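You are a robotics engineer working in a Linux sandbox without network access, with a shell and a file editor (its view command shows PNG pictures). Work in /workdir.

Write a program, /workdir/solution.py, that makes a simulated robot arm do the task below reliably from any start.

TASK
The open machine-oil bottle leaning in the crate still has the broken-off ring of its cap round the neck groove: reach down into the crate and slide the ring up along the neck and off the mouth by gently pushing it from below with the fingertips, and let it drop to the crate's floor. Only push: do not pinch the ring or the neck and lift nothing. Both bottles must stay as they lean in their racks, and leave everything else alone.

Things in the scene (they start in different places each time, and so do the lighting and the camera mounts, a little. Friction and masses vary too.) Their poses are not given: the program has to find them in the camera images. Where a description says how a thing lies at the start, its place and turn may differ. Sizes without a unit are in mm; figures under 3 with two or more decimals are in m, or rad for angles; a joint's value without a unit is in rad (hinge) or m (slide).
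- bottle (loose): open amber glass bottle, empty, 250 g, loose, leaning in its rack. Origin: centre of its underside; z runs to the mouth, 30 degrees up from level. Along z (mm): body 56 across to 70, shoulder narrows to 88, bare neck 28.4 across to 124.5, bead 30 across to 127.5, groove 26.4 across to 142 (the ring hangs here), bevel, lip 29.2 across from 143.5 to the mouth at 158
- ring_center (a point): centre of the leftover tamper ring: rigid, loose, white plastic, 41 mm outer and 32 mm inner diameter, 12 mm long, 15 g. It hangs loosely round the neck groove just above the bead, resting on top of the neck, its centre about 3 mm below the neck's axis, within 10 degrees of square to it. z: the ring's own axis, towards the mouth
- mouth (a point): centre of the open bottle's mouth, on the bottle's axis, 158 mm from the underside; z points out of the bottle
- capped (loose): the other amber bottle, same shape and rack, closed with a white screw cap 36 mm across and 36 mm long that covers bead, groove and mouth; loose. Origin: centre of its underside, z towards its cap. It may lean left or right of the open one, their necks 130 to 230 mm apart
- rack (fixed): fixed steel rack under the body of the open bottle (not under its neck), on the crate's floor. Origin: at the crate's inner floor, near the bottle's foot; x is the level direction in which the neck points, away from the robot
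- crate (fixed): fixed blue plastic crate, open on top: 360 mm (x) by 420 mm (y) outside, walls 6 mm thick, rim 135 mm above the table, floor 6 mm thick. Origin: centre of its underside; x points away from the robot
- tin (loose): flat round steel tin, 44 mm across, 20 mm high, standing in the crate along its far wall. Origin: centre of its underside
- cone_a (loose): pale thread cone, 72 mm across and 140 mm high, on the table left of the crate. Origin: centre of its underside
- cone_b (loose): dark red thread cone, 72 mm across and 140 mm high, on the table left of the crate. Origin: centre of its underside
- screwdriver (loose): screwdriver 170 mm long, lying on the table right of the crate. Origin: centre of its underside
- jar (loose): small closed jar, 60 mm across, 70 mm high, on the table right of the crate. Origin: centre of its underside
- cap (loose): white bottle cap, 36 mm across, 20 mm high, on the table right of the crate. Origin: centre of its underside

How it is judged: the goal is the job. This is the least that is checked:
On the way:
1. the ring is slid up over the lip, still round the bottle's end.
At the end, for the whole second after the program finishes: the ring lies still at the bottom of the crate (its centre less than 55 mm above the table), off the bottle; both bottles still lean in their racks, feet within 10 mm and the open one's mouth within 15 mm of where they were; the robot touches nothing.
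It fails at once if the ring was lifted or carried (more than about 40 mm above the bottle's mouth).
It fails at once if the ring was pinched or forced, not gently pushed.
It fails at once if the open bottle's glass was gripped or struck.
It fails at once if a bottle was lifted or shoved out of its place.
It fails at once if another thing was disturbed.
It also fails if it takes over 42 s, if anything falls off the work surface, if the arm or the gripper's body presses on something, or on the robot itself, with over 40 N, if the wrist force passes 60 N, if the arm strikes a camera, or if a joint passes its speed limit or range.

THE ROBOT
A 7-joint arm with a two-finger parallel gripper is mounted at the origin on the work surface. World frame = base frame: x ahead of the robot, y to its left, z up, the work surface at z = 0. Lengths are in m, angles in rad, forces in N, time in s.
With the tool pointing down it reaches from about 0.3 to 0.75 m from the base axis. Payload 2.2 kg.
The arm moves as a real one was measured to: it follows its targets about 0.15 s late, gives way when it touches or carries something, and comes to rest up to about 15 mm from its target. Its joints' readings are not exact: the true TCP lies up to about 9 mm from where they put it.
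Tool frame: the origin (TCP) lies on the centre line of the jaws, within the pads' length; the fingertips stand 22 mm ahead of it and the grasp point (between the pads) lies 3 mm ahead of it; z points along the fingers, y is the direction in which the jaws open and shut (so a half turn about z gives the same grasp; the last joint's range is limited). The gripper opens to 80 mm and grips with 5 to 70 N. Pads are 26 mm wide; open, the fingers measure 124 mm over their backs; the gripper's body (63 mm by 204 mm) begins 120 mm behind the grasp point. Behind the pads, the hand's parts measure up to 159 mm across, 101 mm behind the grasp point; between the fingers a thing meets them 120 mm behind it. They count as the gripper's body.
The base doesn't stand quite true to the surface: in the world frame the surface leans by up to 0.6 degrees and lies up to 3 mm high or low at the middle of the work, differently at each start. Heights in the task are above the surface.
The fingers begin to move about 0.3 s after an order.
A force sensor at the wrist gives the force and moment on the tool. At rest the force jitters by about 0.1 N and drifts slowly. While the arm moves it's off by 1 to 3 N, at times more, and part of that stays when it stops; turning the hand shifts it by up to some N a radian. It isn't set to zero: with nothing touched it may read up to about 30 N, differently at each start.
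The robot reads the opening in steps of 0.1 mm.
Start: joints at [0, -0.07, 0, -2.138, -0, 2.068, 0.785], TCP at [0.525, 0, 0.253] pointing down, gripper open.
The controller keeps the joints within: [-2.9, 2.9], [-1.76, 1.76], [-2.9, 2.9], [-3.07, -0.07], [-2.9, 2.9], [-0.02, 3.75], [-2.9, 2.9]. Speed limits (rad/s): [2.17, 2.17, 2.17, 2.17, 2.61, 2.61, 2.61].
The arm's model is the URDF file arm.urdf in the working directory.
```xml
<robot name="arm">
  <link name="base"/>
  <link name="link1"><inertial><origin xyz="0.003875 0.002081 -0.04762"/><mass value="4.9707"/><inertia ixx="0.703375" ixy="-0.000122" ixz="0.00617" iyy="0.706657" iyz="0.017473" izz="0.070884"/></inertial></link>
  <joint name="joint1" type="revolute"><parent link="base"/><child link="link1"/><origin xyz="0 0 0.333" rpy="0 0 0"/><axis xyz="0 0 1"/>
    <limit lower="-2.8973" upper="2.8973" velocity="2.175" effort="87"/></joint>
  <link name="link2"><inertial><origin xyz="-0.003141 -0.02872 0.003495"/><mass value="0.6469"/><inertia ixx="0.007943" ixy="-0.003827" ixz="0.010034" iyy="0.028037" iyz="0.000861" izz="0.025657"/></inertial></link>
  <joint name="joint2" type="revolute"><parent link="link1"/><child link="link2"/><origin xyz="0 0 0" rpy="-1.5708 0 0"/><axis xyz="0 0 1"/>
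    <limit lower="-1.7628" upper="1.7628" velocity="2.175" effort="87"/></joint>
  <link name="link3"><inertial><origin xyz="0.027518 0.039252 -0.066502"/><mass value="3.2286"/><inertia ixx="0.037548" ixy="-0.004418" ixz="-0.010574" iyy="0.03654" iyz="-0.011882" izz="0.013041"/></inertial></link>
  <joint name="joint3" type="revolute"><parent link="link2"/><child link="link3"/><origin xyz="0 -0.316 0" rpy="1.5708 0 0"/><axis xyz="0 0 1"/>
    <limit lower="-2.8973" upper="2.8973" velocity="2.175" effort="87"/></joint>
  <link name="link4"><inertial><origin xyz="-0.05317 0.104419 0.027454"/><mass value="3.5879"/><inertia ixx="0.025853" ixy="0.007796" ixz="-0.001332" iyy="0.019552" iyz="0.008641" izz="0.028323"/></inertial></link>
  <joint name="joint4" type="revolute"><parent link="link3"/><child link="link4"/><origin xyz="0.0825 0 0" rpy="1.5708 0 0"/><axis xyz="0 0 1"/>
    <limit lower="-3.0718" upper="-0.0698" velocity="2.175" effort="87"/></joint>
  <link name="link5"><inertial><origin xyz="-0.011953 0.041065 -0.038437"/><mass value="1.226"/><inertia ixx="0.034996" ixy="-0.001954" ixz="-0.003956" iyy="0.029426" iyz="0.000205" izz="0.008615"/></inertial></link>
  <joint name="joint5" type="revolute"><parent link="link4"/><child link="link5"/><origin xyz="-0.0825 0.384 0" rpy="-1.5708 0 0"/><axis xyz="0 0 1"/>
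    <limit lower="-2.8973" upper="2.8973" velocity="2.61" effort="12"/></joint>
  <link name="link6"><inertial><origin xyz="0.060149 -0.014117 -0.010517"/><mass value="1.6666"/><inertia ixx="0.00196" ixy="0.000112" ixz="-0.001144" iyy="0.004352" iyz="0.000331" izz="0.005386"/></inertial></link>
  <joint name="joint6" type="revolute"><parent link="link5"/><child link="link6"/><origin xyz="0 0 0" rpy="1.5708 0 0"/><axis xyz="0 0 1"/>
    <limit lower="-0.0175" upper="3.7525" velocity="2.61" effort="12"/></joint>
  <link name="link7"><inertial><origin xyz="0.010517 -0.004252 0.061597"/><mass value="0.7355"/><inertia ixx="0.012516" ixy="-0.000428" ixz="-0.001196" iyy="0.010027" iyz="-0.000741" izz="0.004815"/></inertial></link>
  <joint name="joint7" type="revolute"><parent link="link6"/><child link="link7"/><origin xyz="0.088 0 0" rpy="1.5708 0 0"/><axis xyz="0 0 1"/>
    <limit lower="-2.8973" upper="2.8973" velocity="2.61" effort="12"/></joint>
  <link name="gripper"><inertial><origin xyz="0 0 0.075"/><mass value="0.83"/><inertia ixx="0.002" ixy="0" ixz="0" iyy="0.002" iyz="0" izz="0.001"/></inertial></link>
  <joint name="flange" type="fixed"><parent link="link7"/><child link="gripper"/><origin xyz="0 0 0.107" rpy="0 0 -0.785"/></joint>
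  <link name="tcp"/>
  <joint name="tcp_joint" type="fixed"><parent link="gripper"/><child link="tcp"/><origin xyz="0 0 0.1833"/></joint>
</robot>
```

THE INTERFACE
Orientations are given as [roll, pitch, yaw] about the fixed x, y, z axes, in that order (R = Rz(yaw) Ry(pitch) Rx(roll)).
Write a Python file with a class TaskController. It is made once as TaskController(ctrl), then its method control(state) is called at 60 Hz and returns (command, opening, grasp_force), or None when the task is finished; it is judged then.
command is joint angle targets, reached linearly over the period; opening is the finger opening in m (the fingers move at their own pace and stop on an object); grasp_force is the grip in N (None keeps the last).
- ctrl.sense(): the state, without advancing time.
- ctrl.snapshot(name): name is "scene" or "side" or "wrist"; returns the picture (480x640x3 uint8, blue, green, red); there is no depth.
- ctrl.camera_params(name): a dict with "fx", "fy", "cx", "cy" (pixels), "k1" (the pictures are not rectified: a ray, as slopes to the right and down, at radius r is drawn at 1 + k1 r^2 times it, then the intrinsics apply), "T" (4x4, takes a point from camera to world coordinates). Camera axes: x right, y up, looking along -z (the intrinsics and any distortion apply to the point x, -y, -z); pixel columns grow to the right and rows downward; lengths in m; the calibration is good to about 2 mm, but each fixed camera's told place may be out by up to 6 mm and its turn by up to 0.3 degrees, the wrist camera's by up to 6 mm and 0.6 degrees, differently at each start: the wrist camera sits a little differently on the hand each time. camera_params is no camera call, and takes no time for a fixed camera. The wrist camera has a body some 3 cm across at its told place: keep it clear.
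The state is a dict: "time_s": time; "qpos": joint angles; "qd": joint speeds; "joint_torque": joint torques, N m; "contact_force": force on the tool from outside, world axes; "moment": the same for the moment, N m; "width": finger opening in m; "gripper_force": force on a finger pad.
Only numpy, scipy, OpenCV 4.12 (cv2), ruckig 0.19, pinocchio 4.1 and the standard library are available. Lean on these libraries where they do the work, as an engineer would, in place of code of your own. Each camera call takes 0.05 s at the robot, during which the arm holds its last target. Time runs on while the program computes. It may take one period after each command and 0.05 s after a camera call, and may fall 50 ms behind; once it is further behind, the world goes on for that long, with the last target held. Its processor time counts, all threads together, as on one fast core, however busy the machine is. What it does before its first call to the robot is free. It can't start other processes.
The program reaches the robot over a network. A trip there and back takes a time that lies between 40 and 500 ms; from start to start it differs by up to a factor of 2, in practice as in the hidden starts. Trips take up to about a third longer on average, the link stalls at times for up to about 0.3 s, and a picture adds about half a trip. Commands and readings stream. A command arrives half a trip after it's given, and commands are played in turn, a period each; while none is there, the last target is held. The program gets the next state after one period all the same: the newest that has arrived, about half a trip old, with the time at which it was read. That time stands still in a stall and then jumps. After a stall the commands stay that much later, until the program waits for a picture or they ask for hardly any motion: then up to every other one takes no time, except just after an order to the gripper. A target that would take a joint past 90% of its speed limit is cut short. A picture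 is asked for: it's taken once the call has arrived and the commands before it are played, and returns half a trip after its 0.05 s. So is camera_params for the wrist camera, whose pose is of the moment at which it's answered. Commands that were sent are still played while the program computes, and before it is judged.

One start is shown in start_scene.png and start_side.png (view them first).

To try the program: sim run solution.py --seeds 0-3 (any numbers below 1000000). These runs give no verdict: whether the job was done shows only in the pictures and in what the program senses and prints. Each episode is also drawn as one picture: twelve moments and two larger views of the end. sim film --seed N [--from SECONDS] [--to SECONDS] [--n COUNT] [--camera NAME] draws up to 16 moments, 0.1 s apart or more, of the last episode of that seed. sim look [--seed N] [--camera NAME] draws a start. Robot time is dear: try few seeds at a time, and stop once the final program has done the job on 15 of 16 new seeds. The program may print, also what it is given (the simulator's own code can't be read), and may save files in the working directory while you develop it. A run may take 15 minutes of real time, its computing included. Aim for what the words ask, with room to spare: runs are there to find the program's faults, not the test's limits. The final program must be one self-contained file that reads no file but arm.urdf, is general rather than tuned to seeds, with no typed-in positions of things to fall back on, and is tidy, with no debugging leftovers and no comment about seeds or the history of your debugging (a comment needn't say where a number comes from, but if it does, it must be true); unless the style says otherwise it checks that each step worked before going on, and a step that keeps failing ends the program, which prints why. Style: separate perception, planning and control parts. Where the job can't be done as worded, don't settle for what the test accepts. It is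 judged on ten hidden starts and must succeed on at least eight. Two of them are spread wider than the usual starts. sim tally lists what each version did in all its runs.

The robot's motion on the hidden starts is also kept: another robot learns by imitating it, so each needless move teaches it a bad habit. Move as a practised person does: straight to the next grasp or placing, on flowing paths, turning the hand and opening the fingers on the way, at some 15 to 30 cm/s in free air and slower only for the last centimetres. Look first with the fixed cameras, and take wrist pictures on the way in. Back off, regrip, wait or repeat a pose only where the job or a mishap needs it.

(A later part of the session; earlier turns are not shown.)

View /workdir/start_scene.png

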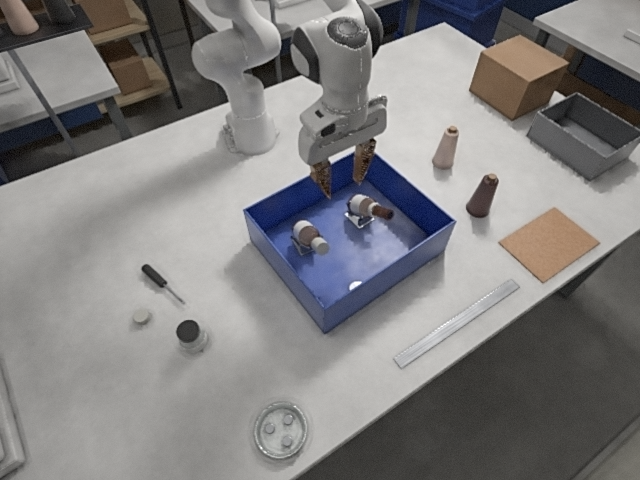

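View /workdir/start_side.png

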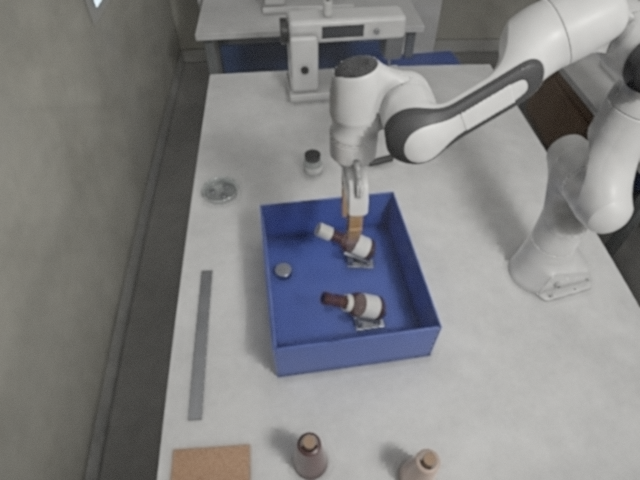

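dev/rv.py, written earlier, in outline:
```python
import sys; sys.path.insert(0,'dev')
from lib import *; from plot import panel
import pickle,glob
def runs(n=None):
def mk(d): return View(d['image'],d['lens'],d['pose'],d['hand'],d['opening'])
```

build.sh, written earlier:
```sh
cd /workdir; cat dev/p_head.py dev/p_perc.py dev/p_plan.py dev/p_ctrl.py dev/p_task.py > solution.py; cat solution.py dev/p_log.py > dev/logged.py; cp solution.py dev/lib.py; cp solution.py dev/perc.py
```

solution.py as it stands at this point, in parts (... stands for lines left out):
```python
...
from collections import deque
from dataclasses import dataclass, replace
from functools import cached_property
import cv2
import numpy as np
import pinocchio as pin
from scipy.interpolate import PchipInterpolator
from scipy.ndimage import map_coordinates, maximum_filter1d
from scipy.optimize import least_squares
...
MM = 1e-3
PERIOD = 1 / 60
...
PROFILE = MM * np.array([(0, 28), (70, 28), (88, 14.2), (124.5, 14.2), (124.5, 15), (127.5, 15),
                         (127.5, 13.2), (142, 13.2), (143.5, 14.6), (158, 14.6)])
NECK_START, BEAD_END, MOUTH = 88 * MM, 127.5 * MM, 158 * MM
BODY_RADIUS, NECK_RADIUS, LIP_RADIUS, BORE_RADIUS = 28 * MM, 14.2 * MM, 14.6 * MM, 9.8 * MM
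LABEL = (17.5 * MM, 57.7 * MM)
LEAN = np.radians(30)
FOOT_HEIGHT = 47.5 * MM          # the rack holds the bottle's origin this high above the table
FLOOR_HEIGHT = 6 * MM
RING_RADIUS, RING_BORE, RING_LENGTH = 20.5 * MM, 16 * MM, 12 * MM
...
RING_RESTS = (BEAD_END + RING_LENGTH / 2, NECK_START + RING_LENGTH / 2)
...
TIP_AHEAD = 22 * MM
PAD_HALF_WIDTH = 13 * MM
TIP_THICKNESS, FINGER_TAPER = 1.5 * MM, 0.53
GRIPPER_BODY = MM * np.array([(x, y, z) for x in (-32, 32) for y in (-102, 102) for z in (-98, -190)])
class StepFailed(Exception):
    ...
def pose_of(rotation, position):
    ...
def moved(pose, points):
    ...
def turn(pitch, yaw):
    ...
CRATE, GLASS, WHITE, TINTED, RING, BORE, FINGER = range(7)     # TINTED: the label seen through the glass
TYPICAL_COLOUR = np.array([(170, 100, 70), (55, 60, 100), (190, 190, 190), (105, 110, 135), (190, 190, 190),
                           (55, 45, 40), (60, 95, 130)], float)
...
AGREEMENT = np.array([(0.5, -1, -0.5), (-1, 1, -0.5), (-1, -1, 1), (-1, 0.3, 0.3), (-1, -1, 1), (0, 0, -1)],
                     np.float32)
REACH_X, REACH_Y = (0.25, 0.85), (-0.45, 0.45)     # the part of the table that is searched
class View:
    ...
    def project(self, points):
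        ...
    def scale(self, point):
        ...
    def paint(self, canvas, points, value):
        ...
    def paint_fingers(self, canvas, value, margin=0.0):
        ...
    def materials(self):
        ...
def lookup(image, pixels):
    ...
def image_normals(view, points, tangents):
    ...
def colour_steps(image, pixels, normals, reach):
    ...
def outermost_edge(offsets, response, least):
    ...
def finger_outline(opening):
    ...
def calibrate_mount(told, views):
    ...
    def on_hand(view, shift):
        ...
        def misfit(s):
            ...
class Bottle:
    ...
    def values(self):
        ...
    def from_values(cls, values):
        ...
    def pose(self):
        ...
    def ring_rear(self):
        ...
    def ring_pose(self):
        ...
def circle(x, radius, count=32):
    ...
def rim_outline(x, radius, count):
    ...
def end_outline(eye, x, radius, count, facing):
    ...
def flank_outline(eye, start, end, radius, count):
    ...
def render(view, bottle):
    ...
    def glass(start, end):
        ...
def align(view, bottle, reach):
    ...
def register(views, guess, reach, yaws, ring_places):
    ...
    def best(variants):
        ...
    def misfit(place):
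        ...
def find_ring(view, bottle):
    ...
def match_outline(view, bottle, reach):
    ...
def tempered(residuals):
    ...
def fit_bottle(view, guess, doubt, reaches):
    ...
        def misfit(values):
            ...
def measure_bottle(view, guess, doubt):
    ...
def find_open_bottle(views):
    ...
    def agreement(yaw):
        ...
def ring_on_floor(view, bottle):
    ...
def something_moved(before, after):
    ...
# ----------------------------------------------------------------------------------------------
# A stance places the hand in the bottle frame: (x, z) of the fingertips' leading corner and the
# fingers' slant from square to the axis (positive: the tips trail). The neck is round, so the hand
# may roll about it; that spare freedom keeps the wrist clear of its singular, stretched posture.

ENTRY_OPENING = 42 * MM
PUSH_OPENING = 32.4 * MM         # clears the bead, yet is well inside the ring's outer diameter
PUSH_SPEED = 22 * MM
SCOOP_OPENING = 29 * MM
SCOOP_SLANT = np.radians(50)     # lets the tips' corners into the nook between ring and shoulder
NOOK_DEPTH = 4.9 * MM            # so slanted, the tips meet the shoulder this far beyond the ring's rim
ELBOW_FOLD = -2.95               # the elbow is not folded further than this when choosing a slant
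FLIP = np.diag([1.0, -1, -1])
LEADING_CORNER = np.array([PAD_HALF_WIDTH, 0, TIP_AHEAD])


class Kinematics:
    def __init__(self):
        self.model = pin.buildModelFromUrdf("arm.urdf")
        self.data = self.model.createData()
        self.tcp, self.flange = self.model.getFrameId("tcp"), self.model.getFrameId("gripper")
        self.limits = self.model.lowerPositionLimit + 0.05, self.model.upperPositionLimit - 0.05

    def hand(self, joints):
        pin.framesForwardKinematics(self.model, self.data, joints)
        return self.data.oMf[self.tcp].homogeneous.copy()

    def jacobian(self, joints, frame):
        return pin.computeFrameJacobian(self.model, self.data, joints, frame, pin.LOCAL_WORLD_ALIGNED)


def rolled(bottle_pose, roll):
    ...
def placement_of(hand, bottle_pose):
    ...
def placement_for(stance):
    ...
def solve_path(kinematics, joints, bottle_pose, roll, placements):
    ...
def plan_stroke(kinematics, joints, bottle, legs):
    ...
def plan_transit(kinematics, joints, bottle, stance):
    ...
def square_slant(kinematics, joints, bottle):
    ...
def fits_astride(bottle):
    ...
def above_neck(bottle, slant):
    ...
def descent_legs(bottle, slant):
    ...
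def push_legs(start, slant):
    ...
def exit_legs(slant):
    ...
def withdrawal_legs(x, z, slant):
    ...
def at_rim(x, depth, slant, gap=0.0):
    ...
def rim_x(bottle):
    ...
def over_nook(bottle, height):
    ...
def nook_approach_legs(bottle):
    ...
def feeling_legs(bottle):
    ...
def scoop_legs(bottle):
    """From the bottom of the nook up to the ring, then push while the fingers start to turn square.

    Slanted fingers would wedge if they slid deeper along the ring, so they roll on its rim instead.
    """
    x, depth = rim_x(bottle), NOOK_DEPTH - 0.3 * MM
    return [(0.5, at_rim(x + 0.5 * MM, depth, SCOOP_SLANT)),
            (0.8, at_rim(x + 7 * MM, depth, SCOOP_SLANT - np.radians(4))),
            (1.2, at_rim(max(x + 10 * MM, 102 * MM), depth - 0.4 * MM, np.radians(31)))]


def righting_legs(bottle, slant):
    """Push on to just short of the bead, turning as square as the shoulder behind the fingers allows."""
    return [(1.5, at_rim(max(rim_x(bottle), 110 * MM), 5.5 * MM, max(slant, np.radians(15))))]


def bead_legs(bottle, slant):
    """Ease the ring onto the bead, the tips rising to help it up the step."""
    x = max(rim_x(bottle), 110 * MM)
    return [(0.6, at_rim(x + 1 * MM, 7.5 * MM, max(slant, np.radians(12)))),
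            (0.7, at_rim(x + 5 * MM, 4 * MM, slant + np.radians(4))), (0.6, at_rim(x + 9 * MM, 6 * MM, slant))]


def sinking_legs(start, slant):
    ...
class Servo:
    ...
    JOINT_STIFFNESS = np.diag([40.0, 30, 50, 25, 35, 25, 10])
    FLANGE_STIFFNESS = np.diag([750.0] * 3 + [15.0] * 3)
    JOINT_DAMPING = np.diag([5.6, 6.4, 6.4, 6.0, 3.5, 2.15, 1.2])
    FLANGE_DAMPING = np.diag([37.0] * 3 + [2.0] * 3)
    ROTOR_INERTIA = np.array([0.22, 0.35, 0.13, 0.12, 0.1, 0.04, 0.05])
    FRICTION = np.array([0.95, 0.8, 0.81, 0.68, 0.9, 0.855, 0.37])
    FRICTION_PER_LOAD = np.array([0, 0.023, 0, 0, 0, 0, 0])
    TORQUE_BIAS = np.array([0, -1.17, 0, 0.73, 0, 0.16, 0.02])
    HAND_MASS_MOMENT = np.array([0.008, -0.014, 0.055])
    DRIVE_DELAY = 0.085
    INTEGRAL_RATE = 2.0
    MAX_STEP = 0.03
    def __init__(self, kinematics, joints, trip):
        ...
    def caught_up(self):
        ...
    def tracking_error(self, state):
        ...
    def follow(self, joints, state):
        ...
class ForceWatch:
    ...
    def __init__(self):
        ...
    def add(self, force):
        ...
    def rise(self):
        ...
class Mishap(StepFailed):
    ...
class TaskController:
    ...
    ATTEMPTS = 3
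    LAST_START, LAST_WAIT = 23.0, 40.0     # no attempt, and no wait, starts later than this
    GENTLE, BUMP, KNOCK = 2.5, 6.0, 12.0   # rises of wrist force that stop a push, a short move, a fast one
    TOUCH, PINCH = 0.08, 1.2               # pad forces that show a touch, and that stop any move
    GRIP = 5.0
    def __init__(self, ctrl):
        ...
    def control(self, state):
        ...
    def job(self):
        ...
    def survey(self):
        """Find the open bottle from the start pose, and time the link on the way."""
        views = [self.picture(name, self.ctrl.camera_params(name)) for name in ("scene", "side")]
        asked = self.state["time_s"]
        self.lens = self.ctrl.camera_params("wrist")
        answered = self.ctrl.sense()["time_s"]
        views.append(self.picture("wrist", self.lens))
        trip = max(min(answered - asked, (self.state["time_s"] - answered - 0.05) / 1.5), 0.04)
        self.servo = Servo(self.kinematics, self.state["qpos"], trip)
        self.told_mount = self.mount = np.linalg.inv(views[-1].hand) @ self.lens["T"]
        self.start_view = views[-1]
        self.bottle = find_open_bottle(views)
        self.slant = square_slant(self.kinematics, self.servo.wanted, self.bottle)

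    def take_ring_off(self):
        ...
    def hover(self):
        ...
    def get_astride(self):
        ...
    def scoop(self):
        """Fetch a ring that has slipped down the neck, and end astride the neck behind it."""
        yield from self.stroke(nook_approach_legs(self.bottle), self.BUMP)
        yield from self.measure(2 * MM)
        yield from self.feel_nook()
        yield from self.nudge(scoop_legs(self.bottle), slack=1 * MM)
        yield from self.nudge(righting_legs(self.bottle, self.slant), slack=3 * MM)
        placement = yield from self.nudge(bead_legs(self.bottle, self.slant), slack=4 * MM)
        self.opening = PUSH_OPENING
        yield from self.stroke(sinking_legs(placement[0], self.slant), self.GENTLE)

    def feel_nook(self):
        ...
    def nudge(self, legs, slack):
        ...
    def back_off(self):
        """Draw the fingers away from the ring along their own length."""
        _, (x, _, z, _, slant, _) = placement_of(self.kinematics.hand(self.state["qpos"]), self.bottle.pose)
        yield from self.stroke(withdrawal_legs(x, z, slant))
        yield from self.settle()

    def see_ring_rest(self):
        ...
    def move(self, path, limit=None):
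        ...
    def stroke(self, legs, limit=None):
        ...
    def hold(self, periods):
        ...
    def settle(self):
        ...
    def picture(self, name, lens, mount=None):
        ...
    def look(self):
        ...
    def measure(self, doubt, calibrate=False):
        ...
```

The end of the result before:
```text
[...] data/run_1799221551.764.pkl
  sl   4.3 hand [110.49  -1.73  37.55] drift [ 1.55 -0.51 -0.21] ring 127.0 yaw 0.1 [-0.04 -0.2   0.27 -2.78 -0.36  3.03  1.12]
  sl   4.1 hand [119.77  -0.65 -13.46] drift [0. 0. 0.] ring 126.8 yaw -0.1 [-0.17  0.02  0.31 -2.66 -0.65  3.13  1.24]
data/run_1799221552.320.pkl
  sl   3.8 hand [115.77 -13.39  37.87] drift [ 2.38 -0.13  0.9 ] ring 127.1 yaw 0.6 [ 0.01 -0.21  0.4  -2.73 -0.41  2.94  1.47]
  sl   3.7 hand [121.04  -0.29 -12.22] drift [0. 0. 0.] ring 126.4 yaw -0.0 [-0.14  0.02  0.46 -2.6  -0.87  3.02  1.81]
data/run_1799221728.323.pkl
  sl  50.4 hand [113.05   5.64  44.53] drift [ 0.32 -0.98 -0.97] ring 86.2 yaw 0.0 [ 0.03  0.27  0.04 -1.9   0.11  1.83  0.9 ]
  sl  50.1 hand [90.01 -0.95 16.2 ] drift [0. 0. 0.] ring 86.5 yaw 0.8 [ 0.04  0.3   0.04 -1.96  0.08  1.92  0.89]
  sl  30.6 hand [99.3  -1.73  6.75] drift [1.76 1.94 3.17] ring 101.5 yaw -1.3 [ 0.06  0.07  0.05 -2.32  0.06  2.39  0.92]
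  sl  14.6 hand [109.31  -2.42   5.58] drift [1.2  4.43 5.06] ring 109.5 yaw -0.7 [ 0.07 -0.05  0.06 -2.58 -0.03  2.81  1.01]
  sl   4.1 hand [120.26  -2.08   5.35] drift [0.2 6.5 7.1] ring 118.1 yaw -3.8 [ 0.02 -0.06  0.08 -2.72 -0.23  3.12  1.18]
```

```bash
cd /workdir && cat > dev/t21.py <<'E'
import sys; sys.path.insert(0,'dev')
from rv import *
D=[]
for f in sorted(glob.glob('data/old/run_*')+glob.glob('data/run_*')):
    R=pickle.load(open(f,'rb')); W=[d for d in R['views'] if 'fit' in d]
    if len(W)<2 or '9219994' in f or '9219995' in f or '07048' in f or '070' in f[-13:-6]: continue
    M=np.linalg.inv(W[0]['hand'])@W[0]['pose']; rows=[]
    for d in W:
        b=Bottle.from_values(d['fit']); p=moved(M@np.linalg.inv(d['pose']),b.place); r,pl=placement_of(d['hand'],b.pose)
        q=d['state']['qpos']; rows.append((q,p,pl[2]>0.03,b.pose[:3,:3],np.degrees(pl[4]),pin.computeGeneralizedGravity(K.model,K.data,q).copy()))
    D.append((f,rows))
def res(x,rows,hover=False):
    P=np.array([moved(K.hand(q+x[:7]+x[7:14]*g*1e-3),p+x[14:17]) for q,p,h,B,s,g in rows if hover or not h])
    return (P-P.mean(0))@rows[0][3]*1e3
for name,mask in [('none',[]),('offs',range(7)),('comp',range(7,14)),('both',range(14)),('offs+tool',list(range(7))+[14,15,16]),('all',range(17))]:
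  for hover in (False,True):
    mask=list(mask); sp=np.r_[[.02]*7,[2.]*7,[.005]*3]
    def full(y): x=np.zeros(17); x[mask]=y; return x
    F=lambda y:np.concatenate([res(full(y),r,hover).ravel() for f,r in D])
    y=least_squares(lambda y:np.r_[F(y)/.4,y/sp[mask]],np.zeros(len(mask)),x_scale=sp[mask]).x if mask else []
    print(name,hover,np.sqrt((F(y).reshape(-1,3)**2).mean(0)),full(y)*np.r_[[1e3]*7,[1]*7,[1e3]*3])
    if name=='offs' and not hover:
        for f,r in D:
            if len(r)>3: e=res(full(y),r); print('   ',f[-12:],'y',e[:,1]-e[0,1],'z',e[:,2]-e[0,2])
E
python3 dev/t21.py
```

```text
none False [0.5  1.12 1.44] [0. 0. 0. 0. 0. 0. 0. 0. 0. 0. 0. 0. 0. 0. 0. 0. 0.]
none True [0.55 1.38 1.59] [0. 0. 0. 0. 0. 0. 0. 0. 0. 0. 0. 0. 0. 0. 0. 0. 0.]
offs False [0.3  0.22 0.36] [ -0.    -3.03   4.62  -3.63  16.93 -19.95  10.06   0.     0.     0.     0.     0.     0.     0.     0.     0.     0.  ]
    0524.476.pkl y [ 0.   -0.04  0.06  0.11] z [ 0.   -0.26  0.43  1.69]
    0574.679.pkl y [ 0.   -0.18 -0.5  -0.56] z [ 0.   -0.65  0.37  0.8 ]
    0630.460.pkl y [ 0.   -0.26  0.01  0.28] z [ 0.   -0.33  0.21  0.51]
    0778.914.pkl y [ 0.   -0.3  -0.02  0.2 ] z [ 0.   -0.32  0.25 -0.05]
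    0833.754.pkl y [ 0.    0.06 -1.24 -1.18] z [ 0.   -0.69 -0.89 -0.11]
    0916.491.pkl y [ 0.   -0.12  0.11  0.92  0.06 -0.1 ] z [ 0.   -0.9  -0.62  0.04  0.1  -0.44]
    1045.687.pkl y [ 0.    0.    0.07  0.06  0.    0.04  0.02  0.03 -0.12 -0.07 -0.07] z [ 0.    0.1   0.42  0.35  0.13  0.18  0.09 -0.08 -0.45 -0.64 -0.78]
    1197.754.pkl y [0.   0.13 0.14 0.27] z [ 0.   -0.4   0.02  0.52]
    1249.821.pkl y [ 0.   -0.06 -0.01  0.24] z [ 0.   -0.73 -0.73  0.07]
    1300.646.pkl y [ 0.   -0.22 -0.4  -0.49] z [ 0.   -0.28  0.47  0.69]
    1728.323.pkl y [ 0.   -0.2  -0.36 -0.47] z [ 0.   -0.24 -0.48  0.28]
offs True [0.38 0.22 0.36] [ -0.    -0.87   0.76  -4.47  17.14 -19.84   9.47   0.     0.     0.     0.     0.     0.     0.     0.     0.     0.  ]
comp False [0.59 0.64 0.79] [ 0.    0.    0.    0.    0.    0.    0.    0.    0.05 -0.83 -0.07 20.31 -4.23 -0.22  0.    0.    0.  ]
comp True [0.66 0.75 0.87] [ 0.    0.    0.    0.    0.    0.    0.    0.    0.11 -0.38  0.04 23.69 -3.84 -0.32  0.    0.    0.  ]
both False [0.29 0.22 0.34] [ -0.     1.64   5.76  -4.14  17.28 -20.02   7.93   0.     0.01  -0.08   0.15  -1.56  -0.14   0.     0.     0.     0.  ]
both True [0.36 0.23 0.34] [ -0.     3.91   1.99  -8.1   17.13 -21.06   4.97  -0.     0.02   0.03   0.31  -1.15   0.5    0.     0.     0.     0.  ]
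offs+tool False [0.28 0.2  0.32] [ -0.     5.56   8.03   1.68  16.51 -18.2   12.45   0.     0.     0.     0.     0.     0.     0.    -1.65  -2.98  -0.21]
offs+tool True [0.32 0.2  0.33] [  0.     7.98   3.63   0.42  16.82 -17.98  12.77   0.     0.     0.     0.     0.     0.     0.    -1.64  -7.63   0.  ]
all False [0.29 0.19 0.22] [ -0.    -5.64   4.74  -7.09  16.92 -18.39  13.29  -0.    -0.42  -0.16   0.05   0.52  -0.33   0.01  -4.51   1.39  -1.13]
all True [0.33 0.19 0.29] [  0.     0.77   2.28  -5.62  16.72 -19.71  10.6    0.    -0.23  -0.07   0.05   0.5    0.28   0.02  -3.15  -7.16  -0.76]
```

```bash
cd /workdir && sed -i "s/for name,mask in \[.*\]:$/for name,mask in [('56',[4,5]),('456',[3,4,5]),('offs',[3,4,5,6])]:/" dev/t21.py && python3 dev/t21.py | grep -v pkl; cat dev/build.sh; cat dev/t13.py | head -40
```

```text
56 False [0.33 0.23 0.36] [  0.     0.     0.     0.    16.25 -20.45   0.     0.     0.     0.     0.     0.     0.     0.     0.     0.     0.  ]
56 True [0.43 0.23 0.36] [  0.     0.     0.     0.    16.4  -20.72   0.     0.     0.     0.     0.     0.     0.     0.     0.     0.     0.  ]
456 False [0.31 0.22 0.36] [  0.     0.     0.    -3.05  16.18 -19.77   0.     0.     0.     0.     0.     0.     0.     0.     0.     0.     0.  ]
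456 True [0.38 0.22 0.36] [  0.     0.     0.    -4.31  16.42 -19.78   0.     0.     0.     0.     0.     0.     0.     0.     0.     0.     0.  ]
offs False [0.3  0.23 0.36] [  0.     0.     0.    -2.95  16.97 -19.9    9.13   0.     0.     0.     0.     0.     0.     0.     0.     0.     0.  ]
offs True [0.38 0.22 0.36] [  0.     0.     0.    -4.37  17.15 -19.83   9.48   0.     0.     0.     0.     0.     0.     0.     0.     0.     0.  ]
cd /workdir; cat dev/p_head.py dev/p_perc.py dev/p_plan.py dev/p_ctrl.py dev/p_task.py > solution.py; cat solution.py dev/p_log.py > dev/logged.py; cp solution.py dev/lib.py; cp solution.py dev/perc.py
from rv import *
import lib,inspect
src=inspect.getsource(lib.find_open_bottle).replace("    k, i = np.unr","    return places,scores\n    k, i = np.unr").replace("def find_open_bottle","def raw"); exec(src,lib.__dict__)
S=[]
for f in sorted(glob.glob('data/start_*')):
    d=pickle.load(open(f,'rb')); H=K.hand(d['state']['qpos']); S.append([View(d[n][0],d[n][1],d[n][1]['T'],H,d['state']['width']) for n in ('scene','side','wrist')])
RR=[pickle.load(open(f,'rb')) for f in sorted(glob.glob('data/old/run_*')+glob.glob('data/run_*'))]
seen={tuple(V[0].pose[:3,3].round(5)) for V in S}
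for R in RR:
    V=[mk(d) for d in R['views'][:3]]; k=tuple(V[0].pose[:3,3].round(5))
    if k not in seen: seen.add(k); S.append(V)
for V in S:
    import time; t0=time.process_time(); b=find_open_bottle(V); print('%.2f'%(time.process_time()-t0),end=' '); t=measure_bottle(V[2],b,.006).place; o=[]
    for sub in ((0,1,2),(0,1),(0,2),(1,2),(0,)):
        p,sc=lib.raw([V[i] for i in sub]); sc=sc.max(0); near=np.linalg.norm((p-t)[:,:2],axis=1)<.035
        o.append('%3.0f/%3.0f '%(100*sc[near].max(initial=-.1),100*sc[~near].max(initial=-.1)))
    print(*o,(b.place-t)*1e3,'%.2f'%register(V,b,.02,(),RING_RESTS)[1],b.ring_x)
def gain(v,b):
    return max(np.dot(cv2.mean(v.materials,(render(v,replace(b,ring_x=x,ring_y=0,ring_yaw=0))==RING).view(np.uint8))[:3],AGREEMENT[RING]) for x in np.arange(.094,MOUTH,.003))
on=[];off=[]
for R in RR:
    W=[d for d in R['views'] if 'fit' in d and len(d['fit'])==9]
    on+=[gain(mk(d),Bottle.from_values(d['fit'])) for d in W]
    if W and 'fit' not in R['views'][-1]: off.append(gain(mk(R['views'][-1]),Bottle.from_values(W[-1]['fit'])))
print(np.sort(on)[:12],np.sort(off))
Q0=np.array([0,-0.07,0,-2.138,0,2.068,0.785])
for r in (.46,.5,.6,.7,.73,.76,.79):
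  out=[]
  for kind in (0,1):
    ok=n=0; zmin=1; roll=0; q4=-9; vmax=0
    for ph in (-.55,-.3,0,.3,.55):
      for yaw in (-.65,-.3,0,.3,.65):
        if abs(yaw-ph)>.96: continue
        b=Bottle(np.array([r*np.cos(ph),r*np.sin(ph),.111]),yaw,ring_x=RING_RESTS[kind]); n+=1
        try:
            sl=square_slant(K,Q0,b); P=plan_transit(K,Q0,b,over_nook(b,.04) if kind else above_neck(b,sl)); q=P[-1]
            if kind: q=plan_stroke(K,q,b,[(.5,over_nook(b,0))]+scoop_legs(b)+righting_legs(b,sl)+bead_legs(b,sl)); vmax=max(vmax,abs(np.diff(q[30:],axis=0)).max()*60); q=q[-1]
            else: q=plan_stroke(K,q,b,descent_legs(b,sl)); vmax=max(vmax,abs(np.diff(q,axis=0)).max()*60); q=q[-1]
            q=plan_stroke(K,q,b,push_legs(.118,sl)+exit_legs(sl)); vmax=max(vmax,abs(np.diff(q,axis=0)).max()*60)
        except StepFailed: continue
```

```bash
cd /workdir && cat > dev/t22.py <<'E'
import sys; sys.path.insert(0,'dev')
from rv import *
dq=np.array([0,0,0,-.004,.0165,-.02,0]); S=[]
for f in sorted(glob.glob('data/start_*')):
    d=pickle.load(open(f,'rb')); S.append((d['state']['qpos'],d['state']['width'],[(d[n][0],d[n][1]) for n in ('scene','side','wrist')]))
for name,a,b in (('nominal',0,0),('T from readings',0,1),('T true',1,1)):
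    M=[];E=[];T=[]
    for q,w,ims in S:
        H=K.hand(q+b*dq); told=np.linalg.inv(K.hand(q+a*dq))@ims[2][1]['T']; T.append(np.r_[told[:3,3]*1e3,np.degrees(pin.rpy.matrixToRpy(told[:3,:3]))])
        V=[View(i,l,l['T'],H,w) for i,l in ims]
        m=calibrate_mount(told,[V[2]]); M.append((m-told)[:3,3]*1e3)
        V[2]=replace(V[2],pose=H@m); g=find_open_bottle(V); fx,_=register(V[:2],g,.02,(),[g.ring_x]); t=measure_bottle(V[2],g,.006)
        E.append(np.r_[(t.place-fx.place)*1e3,np.degrees(t.pitch)])
    print(name,'shift',np.mean(M,0),np.std(M,0),'wrist-fixed',np.mean(E,0),np.std(E,0),'\n   told',np.mean(T,0),np.std(T,0))
E
python3 dev/t22.py
```

```text
nominal shift [2.07 0.12 1.23] [2.43 2.5  2.77] wrist-fixed [ 9.38 -6.21  1.62 29.44] [4.72 4.7  3.88 0.46] 
   told [  75.81  -11.06 -163.96  165.04    0.05   90.01] [0.   0.01 0.   0.   0.   0.  ]
T from readings shift [2.07 0.12 1.23] [2.43 2.5  2.77] wrist-fixed [-1.14 -0.75 -2.32 28.58] [3.55 4.43 2.7  0.39] 
   told [  75.81  -11.06 -163.96  165.04    0.05   90.01] [0.   0.01 0.   0.   0.   0.  ]
T true shift [-5.3  -3.85  4.82] [2.48 2.52 2.69] wrist-fixed [ 2.06 -2.23 -2.07 29.47] [4.15 4.48 3.86 0.45] 
   told [  79.13  -10.55 -169.29  166.42    0.89   89.58] [0.   0.01 0.   0.   0.   0.  ]
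```

```bash
cd /workdir && cat > dev/t23.py <<'E'
import sys; sys.path.insert(0,'dev')
from rv import *
import lib,inspect
exec(inspect.getsource(lib.fit_bottle).replace("[3, 0.5]","[3, 5]"),lib.__dict__)
A=[]
for f in sorted(glob.glob('data/old/run_*')+glob.glob('data/run_*'))[5:]:
    R=pickle.load(open(f,'rb')); o=[]
    for d in R['views']:
        if 'fit' in d and len(d['fit'])==9:
            b=Bottle.from_values(d['fit']); c,_=lib.fit_bottle(mk(d),b,.002,(4,2.5,2.5)); sl=np.degrees(placement_of(d['hand'],b.pose)[1][4]); o.append(np.degrees(c.pitch)); A.append((sl,o[-1]))
    print(f[-12:],np.array(o))
A=np.array(A)
for a,b in ((0,8),(8,20),(20,40),(40,60)): print(a,b,A[(A[:,0]>a)&(A[:,0]<b),1].mean())
E
python3 dev/t23.py
```

```text
0298.855.pkl [30.41 30.52 30.59]
0335.774.pkl [30.37 30.63 30.57]
0374.113.pkl [30.5  30.58 30.61]
0408.207.pkl [30.3  30.39 30.43]
0445.857.pkl [30.72 31.01 30.99]
0524.476.pkl [30.49 30.54 30.19 29.87 30.48]
0574.679.pkl [30.52 30.58 29.96 30.05 30.09]
0630.460.pkl [30.23 30.42 30.09 30.17 29.88]
0704.810.pkl [29.04 29.08]
0705.604.pkl [27.93 28.28]
0706.759.pkl [28.64 28.9 ]
0778.914.pkl [30.23 30.38 30.04 30.2  29.61]
0833.754.pkl [30.46 30.61 29.99 28.3  28.74]
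0916.491.pkl [30.67 30.96 30.15 29.81 30.03 30.72 31.02 30.39]
0941.749.pkl [29.27 30.01]
0941.781.pkl [30.39 30.09]
0943.035.pkl [29.27 29.26]
1045.687.pkl [30.67 30.96 31.   31.08 31.07 31.05 31.08 31.06 31.06 30.75 30.52 30.33]
1197.754.pkl [30.49 30.61 30.15 29.95 29.86]
1249.821.pkl [30.7  30.93 30.4  30.05 30.38]
1300.646.pkl [30.41 30.51 29.99 29.99 29.77]
1551.764.pkl [29.75 29.92]
1552.320.pkl [29.7  29.44]
1728.323.pkl [30.36 30.55 30.41 30.18 30.42]
0 8 29.817740833126226
8 20 29.401953666416198
20 40 30.199537862317737
40 60 30.655193673913214
```

```bash
cd /workdir && python3 - <<'E'
def sub(p,*pairs):
    s=open(p).read()
    for a,b in pairs:
        assert s.count(a)==1,a
        s=s.replace(a,b)
    open(p,'w').write(s)
sub('dev/p_plan.py',
('''class Kinematics:
    def __init__''','''class Kinematics:
    # True joint angles less their readings, calibrated on pictures of a fixed point from many postures.
    JOINT_ZEROS = np.array([0, -0.005, 0, -0.004, 0.0165, -0.02, 0])

    def __init__'''),
('''    def hand(self, joints):
        pin.framesForwardKinematics(self.model, self.data, joints)
''','''    def hand(self, joints, zeros=JOINT_ZEROS):
        pin.framesForwardKinematics(self.model, self.data, joints + zeros)
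'''),
("depth - 0.4 * MM, np.radians(31)","depth + 0.8 * MM, np.radians(31)"),
("110 * MM), 5.5 * MM, max","110 * MM), 7 * MM, max"),
("(x + 5 * MM, 4 * MM, slant + np.radians(4))), (0.6, at_rim(x + 9 * MM, 6 * MM, slant))","(x + 5 * MM, 5 * MM, slant + np.radians(4))), (0.6, at_rim(x + 9 * MM, 7.5 * MM, slant))"),
("at_rim(x + 1 * MM, 7.5 * MM,","at_rim(x + 1 * MM, 8 * MM,"),
("PUSH_SPEED = 22 * MM\n","PUSH_SPEED = 22 * MM\nRELEASE_OPENING = 52 * MM\n"))
sub('dev/p_task.py',
("0.08, 1.2 ","0.08, 0.8 "),
('''        views.append(self.picture("wrist", self.lens))
        trip''','''        self.told_mount = np.linalg.inv(self.kinematics.hand(self.state["qpos"], zeros=0)) @ self.lens["T"]
        self.mount = self.told_mount
        self.start_view = self.picture("wrist", self.lens, self.mount)
        trip'''),
('''        self.told_mount = self.mount = np.linalg.inv(views[-1].hand) @ self.lens["T"]
        self.start_view = views[-1]
        self.bottle = find_open_bottle(views)
''','''        self.bottle = find_open_bottle(views + [self.start_view])
'''),
("slack=3 * MM","slack=1.5 * MM"),("slack=4 * MM","slack=2 * MM"),
('''        """Draw the fingers away from the ring along their own length."""
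''','''        """Open the fingers, so that nothing is caught between them, then draw them away along their length."""
        self.opening = RELEASE_OPENING
        for _ in range(round(2 / PERIOD)):
            if self.state["width"] > RELEASE_OPENING - 3 * MM and self.state["gripper_force"] < self.PINCH:
                break
            yield from self.hold(1)
        else:
            raise StepFailed("the fingers did not come free")
        self.watch = ForceWatch()
'''),
("withdrawal_legs(x, z, slant))","withdrawal_legs(x, z, slant), self.BUMP)"))
E
sh dev/build.sh; awk 'length>120' solution.py; sim run dev/logged.py --seeds 100; sim run dev/logged.py --seeds 4;  python3 dev/rv.py 2
```

View /workdir/pics/y.png

```text
seed 100: ran (18.47 s, 0.69 s of it while the program computed)
  peaks (forces smoothed over 0.04 s; joint_speed as a share of its limit): {'wrist_N': 1.58, 'joint_speed': 0.35}
  printed:
    t 1.9 hand [115.7   2.   38.7] [ 0.  49.4 -1.8] ring [86.3  0.1] [-4.1 -0.3] b [544.6  66.2 110.8] [-6.  29.3] m [5.3 0.6 1.6]
    t 3.4 hand [89.9 -0.2 17. ] [ 0.  50.   0.1] ring [86.7 -0. ] [-4.   0.8] b [544.5  66.3 110.9] [-6.1 29.4] m [5.3 0.6 1.6]
    t 7.5 hand [99.3  0.2  7.8] [ 0.  30.7 -0.2] ring [101.7   0.1] [-4.7 -0.7] b [544.8  66.1 112.2] [-5.9 29.3] m [5.3 0.6 0.6]
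    t 9.4 hand [108.6   0.1   5.4] [-0.  14.9  0. ] ring [110.8   0.1] [-3.2 -0.8] b [544.4  66.1 112.6] [-5.9 29.4] m [5.3 0.6 0.6]
    t 11.6 hand [120.8   0.4   5.4] [-0.   3.9  0. ] ring [122.1  -0.2] [-5.  -0.4] b [543.9  65.9 112.7] [-6.  29.4] m [5.3 0.6 0.6]
    Done: the ring lies on the crate's floor at x = 0.660, y = 0.029
    /workdir/data/run_1799221953.765.pkl
seed 100 drawn, picture: /workdir/pics/film_57_100.png
1 run
seed 4: ran (18.91 s, 0.72 s of it while the program computed)
  peaks (forces smoothed over 0.04 s; joint_speed as a share of its limit): {'wrist_N': 1.82, 'joint_speed': 0.41}
  printed:
    t 1.8 hand [113.1  -0.1  38.7] [ 0.  49.6  0.9] ring [86.5 -0.1] [-4.3 -0. ] b [566.1  14.1 115.9] [-21.1  29.3] m [ 1.1 -0.2 -5.3]
    t 3.4 hand [90.1  0.2 17.2] [ 0.  50.1 -0.3] ring [86.4  0.2] [-4.3 -1.4] b [566.1  14.1 115.8] [-20.8  29.4] m [ 1.1 -0.2 -5.3]
    t 8.2 hand [99.5  0.1  8. ] [ 0.  30.5 -0. ] ring [101.4   0.6] [-4.8  1.5] b [565.8  14.2 115.1] [-20.7  29. ] m [ 1.1 -0.2 -4.8]
    t 10.0 hand [108.4  -0.    5. ] [ 0.  14.9 -0.2] ring [110.6   0.4] [-3.5  0.4] b [565.4  14.2 116. ] [-20.5  29.1] m [ 1.1 -0.2 -4.8]
    t 12.2 hand [120.8   0.2   5.1] [-0.   3.9  0. ] ring [122.8   1.3] [-3.4  1. ] b [564.8  14.  116.3] [-20.6  29.2] m [ 1.1 -0.2 -4.8]
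    Done: the ring lies on the crate's floor at x = 0.692, y = 0.009
    /workdir/data/run_1799222006.984.pkl
seed 4 drawn, picture: /workdir/pics/film_58_4.png
1 run
```

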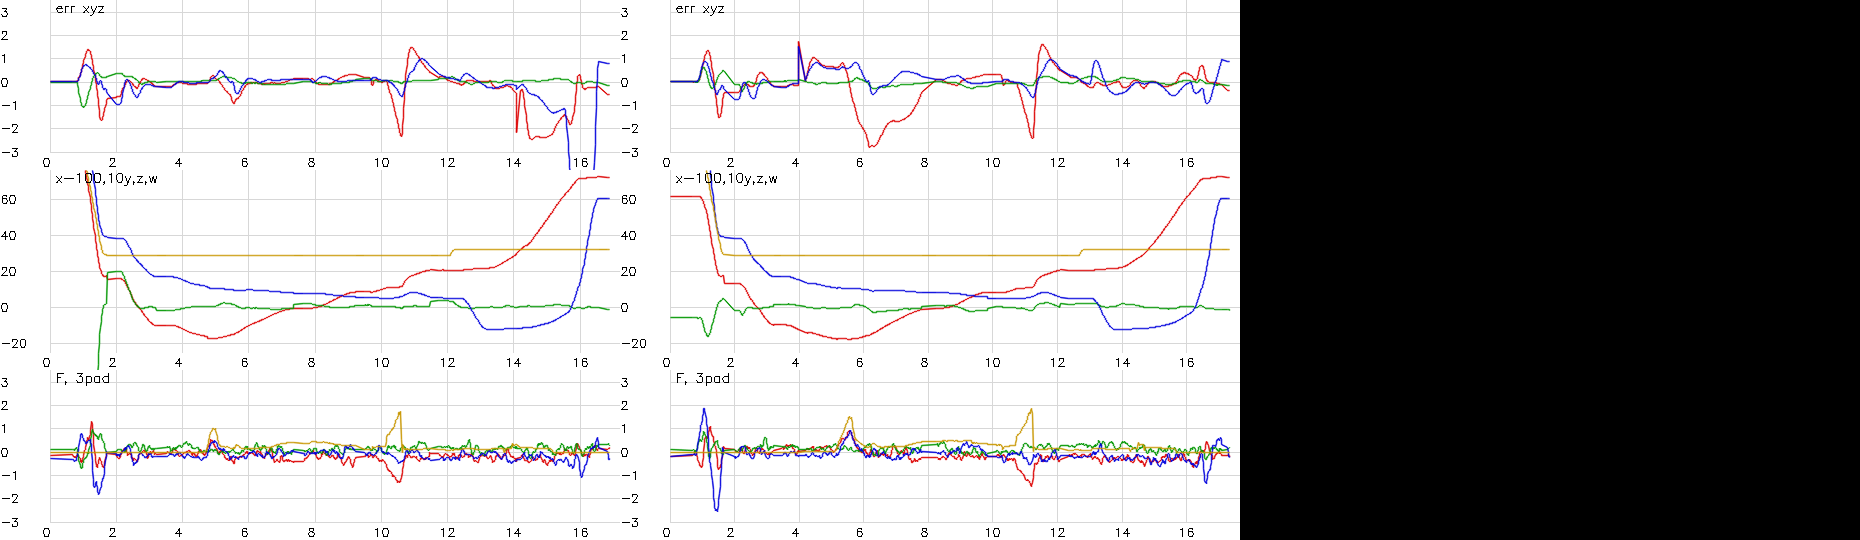

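```bash
cd /workdir && python3 - <<'E'
p='dev/p_plan.py'; s=open(p).read()
a='''    x = max(rim_x(bottle), 110 * MM)
    return [(0.6, at_rim(x + 1 * MM, 8 * MM, max(slant, np.radians(12)))),
            (0.7, at_rim(x + 5 * MM, 5 * MM, slant + np.radians(4))), (0.6, at_rim(x + 9 * MM, 7.5 * MM, slant))]'''
b='''    x = max(bottle.ring_rear - 1 * MM, 110 * MM)
    return [(0.5, at_rim(x, 8.5 * MM, max(slant, np.radians(12)))),
            (0.8, at_rim(x + 4.5 * MM, 5 * MM, slant + np.radians(4))), (0.6, at_rim(x + 10 * MM, 7.5 * MM, slant))]'''
assert a in s; open(p,'w').write(s.replace(a,b))
E
sh dev/build.sh; awk 'length>120' solution.py; sim run dev/logged.py --seeds 3,42,46;  python3 dev/rv.py 3
```

View /workdir/pics/y.png

```text
seed 3: ran (32.2 s, 1.38 s of it while the program computed)
  peaks (forces smoothed over 0.04 s; joint_speed as a share of its limit): {'wrist_N': 1.98, 'joint_speed': 0.71}
  printed:
    t 2.5 hand [120.   -2.1  37.7] [ 0.  49.6 -2.5] ring [86.5  0.1] [-4.4  0.5] b [ 592.4 -225.7  109.1] [-5.1 29.7] m [0.9 0.  2.2]
    t 4.0 hand [89.8 -0.  17.3] [ 0.  50.1  0.1] ring [86.5  0. ] [-4.1  0.3] b [ 592.9 -225.8  109.6] [-5.2 29.8] m [0.9 0.  2.2]
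    t 8.0 hand [99.1  0.2  8.1] [ 0.  30.8 -0.3] ring [98.3  0.4] [-5.1  2. ] b [ 593.3 -225.9  111. ] [-4.9 29.5] m [0.9 0.  0.8]
    t 9.8 hand [108.2   0.9   5.3] [ 0.  14.9 -0.2] ring [106.3   0.1] [-5.1  4.1] b [ 593.1 -226.1  111.6] [-4.6 29.4] m [0.9 0.  0.8]
    Attempt 1: the fingertips slipped over the ring
    t 13.2 hand [138.1  -0.3  41.1] [ 0.  50.5  0.4] ring [86.8 -0.3] [-4.   0.5] b [ 592.6 -225.8  109.7] [-5.2 29.8] m [0.9 0.  2.2]
    t 14.7 hand [90.5 -0.  17.4] [ 0. 50.  0.] ring [86.4 -0.3] [-4.5  0.5] b [ 592.9 -225.8  109.6] [-5.2 29.8] m [0.9 0.  2.2]
    t 18.7 hand [99.   0.1  8. ] [ 0.  30.8 -0.3] ring [98.   0.4] [-5.4  2. ] b [ 593.4 -225.9  111.1] [-4.8 29.6] m [0.9 0.  0.8]
    Attempt 2: the fingertips slipped over the ring
    t 21.6 hand [130.   -0.1  41.8] [ 0.  50.2  0.3] ring [86.6  0.3] [-4.1  0. ] b [ 592.6 -225.7  109.1] [-5.3 29.7] m [1.  0.  2.2]
    t 23.1 hand [89.6  0.1 16.6] [ 0.  50.1  0. ] ring [86.5  0.2] [-4.7  1. ] b [ 593.  -225.8  109.7] [-5.3 29.8] m [1.  0.  2.2]
    t 27.2 hand [99.   0.3  7.9] [ 0.  30.9 -0.4] ring [98.3  0.4] [-5.1  1.5] b [ 593.4 -225.9  111.2] [-4.8 29.6] m [1.  0.  0.9]
    t 29.0 hand [108.4   0.9   5.2] [ 0.  15.  -0.2] ring [106.4   0.1] [-5.5  4.2] b [ 593.1 -226.   111.7] [-4.6 29.6] m [1.  0.  0.9]
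    Attempt 3: the fingertips slipped over the ring
    Stopped: the ring is still on the bottle
    /workdir/data/run_1799222115.984.pkl
seed 42: ran (18.43 s, 0.61 s of it while the program computed)
  peaks (forces smoothed over 0.04 s; joint_speed as a share of its limit): {'wrist_N': 1.19, 'joint_speed': 0.32}
  printed:
    t 2.1 hand [125.2  -1.   36. ] [ 0.  49.8 -1.8] ring [86.6 -0.1] [-4.1  0.5] b [ 517.6 -182.   112.9] [14.  29.8] m [1.1 2.  0.8]
    t 3.6 hand [90.  -0.1 16.8] [ 0.  50.   0.1] ring [86.4 -0.1] [-4.5 -0.6] b [ 517.7 -181.7  113.3] [14.  29.8] m [1.1 2.  0.8]
    t 7.6 hand [99.3  0.1  7.9] [ 0.  31.  -0.2] ring [100.   0.] [-5.5 -1.5] b [ 518.1 -181.6  114.9] [14.1 29.7] m [ 1.1  2.  -0.8]
    t 9.6 hand [108.4  -0.2   5.2] [ 0.  15.2  0.1] ring [109.   -0.7] [-4.6  0.4] b [ 517.7 -181.4  115.6] [14.1 29.9] m [ 1.1  2.  -0.8]
    t 11.8 hand [120.6  -0.3   6.6] [0.  3.8 0.1] ring [119.7  -0.2] [-6.2 -2.4] b [ 517.4 -181.3  114.3] [14.  29.8] m [ 1.1  2.  -0.8]
    Done: the ring lies on the crate's floor at x = 0.589, y = -0.175
    /workdir/data/run_1799222068.606.pkl
seed 46: ran (18.81 s, 0.74 s of it while the program computed)
  peaks (forces smoothed over 0.04 s; joint_speed as a share of its limit): {'wrist_N': 1.83, 'joint_speed': 0.7}
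  printed:
    t 2.1 hand [121.2   1.6  37.1] [ 0.  49.8  0.7] ring [86.1 -0.1] [-4.6 -0.6] b [ 662.3 -119.8  112.9] [11.1 30. ] m [-3.2  0.6  0. ]
    t 3.6 hand [88.9 -0.  15.8] [ 0.  50.2  0.1] ring [86.9 -0.1] [-4.4  0.3] b [ 662.4 -119.7  114.1] [11.  30.2] m [-3.2  0.6  0. ]
    t 8.0 hand [99.9  0.3  8.6] [ 0.  30.6 -0.4] ring [100.3   0.3] [-5.3 -2.1] b [ 662.1 -119.9  113. ] [11.4 29.8] m [-3.2  0.6  0.3]
    t 9.8 hand [108.6   0.2   5.8] [ 0.  14.7 -0.1] ring [109.   -0.5] [-4.1  0.6] b [ 662.  -120.   112.9] [11.5 29.5] m [-3.2  0.6  0.3]
    t 12.0 hand [119.8  -0.    4.8] [ 0.   4.1 -0.1] ring [119.  -0.] [-6.9 -0.3] b [ 661.6 -120.   113.3] [11.6 29.7] m [-3.2  0.6  0.3]
    Done: the ring lies on the crate's floor at x = 0.794, y = -0.117
    /workdir/data/run_1799222068.303.pkl
seed 3 drawn, picture: /workdir/pics/film_61_3.png
seed 42 drawn, picture: /workdir/pics/film_61_42.png
seed 46 drawn, picture: /workdir/pics/film_61_46.png
3 run
```

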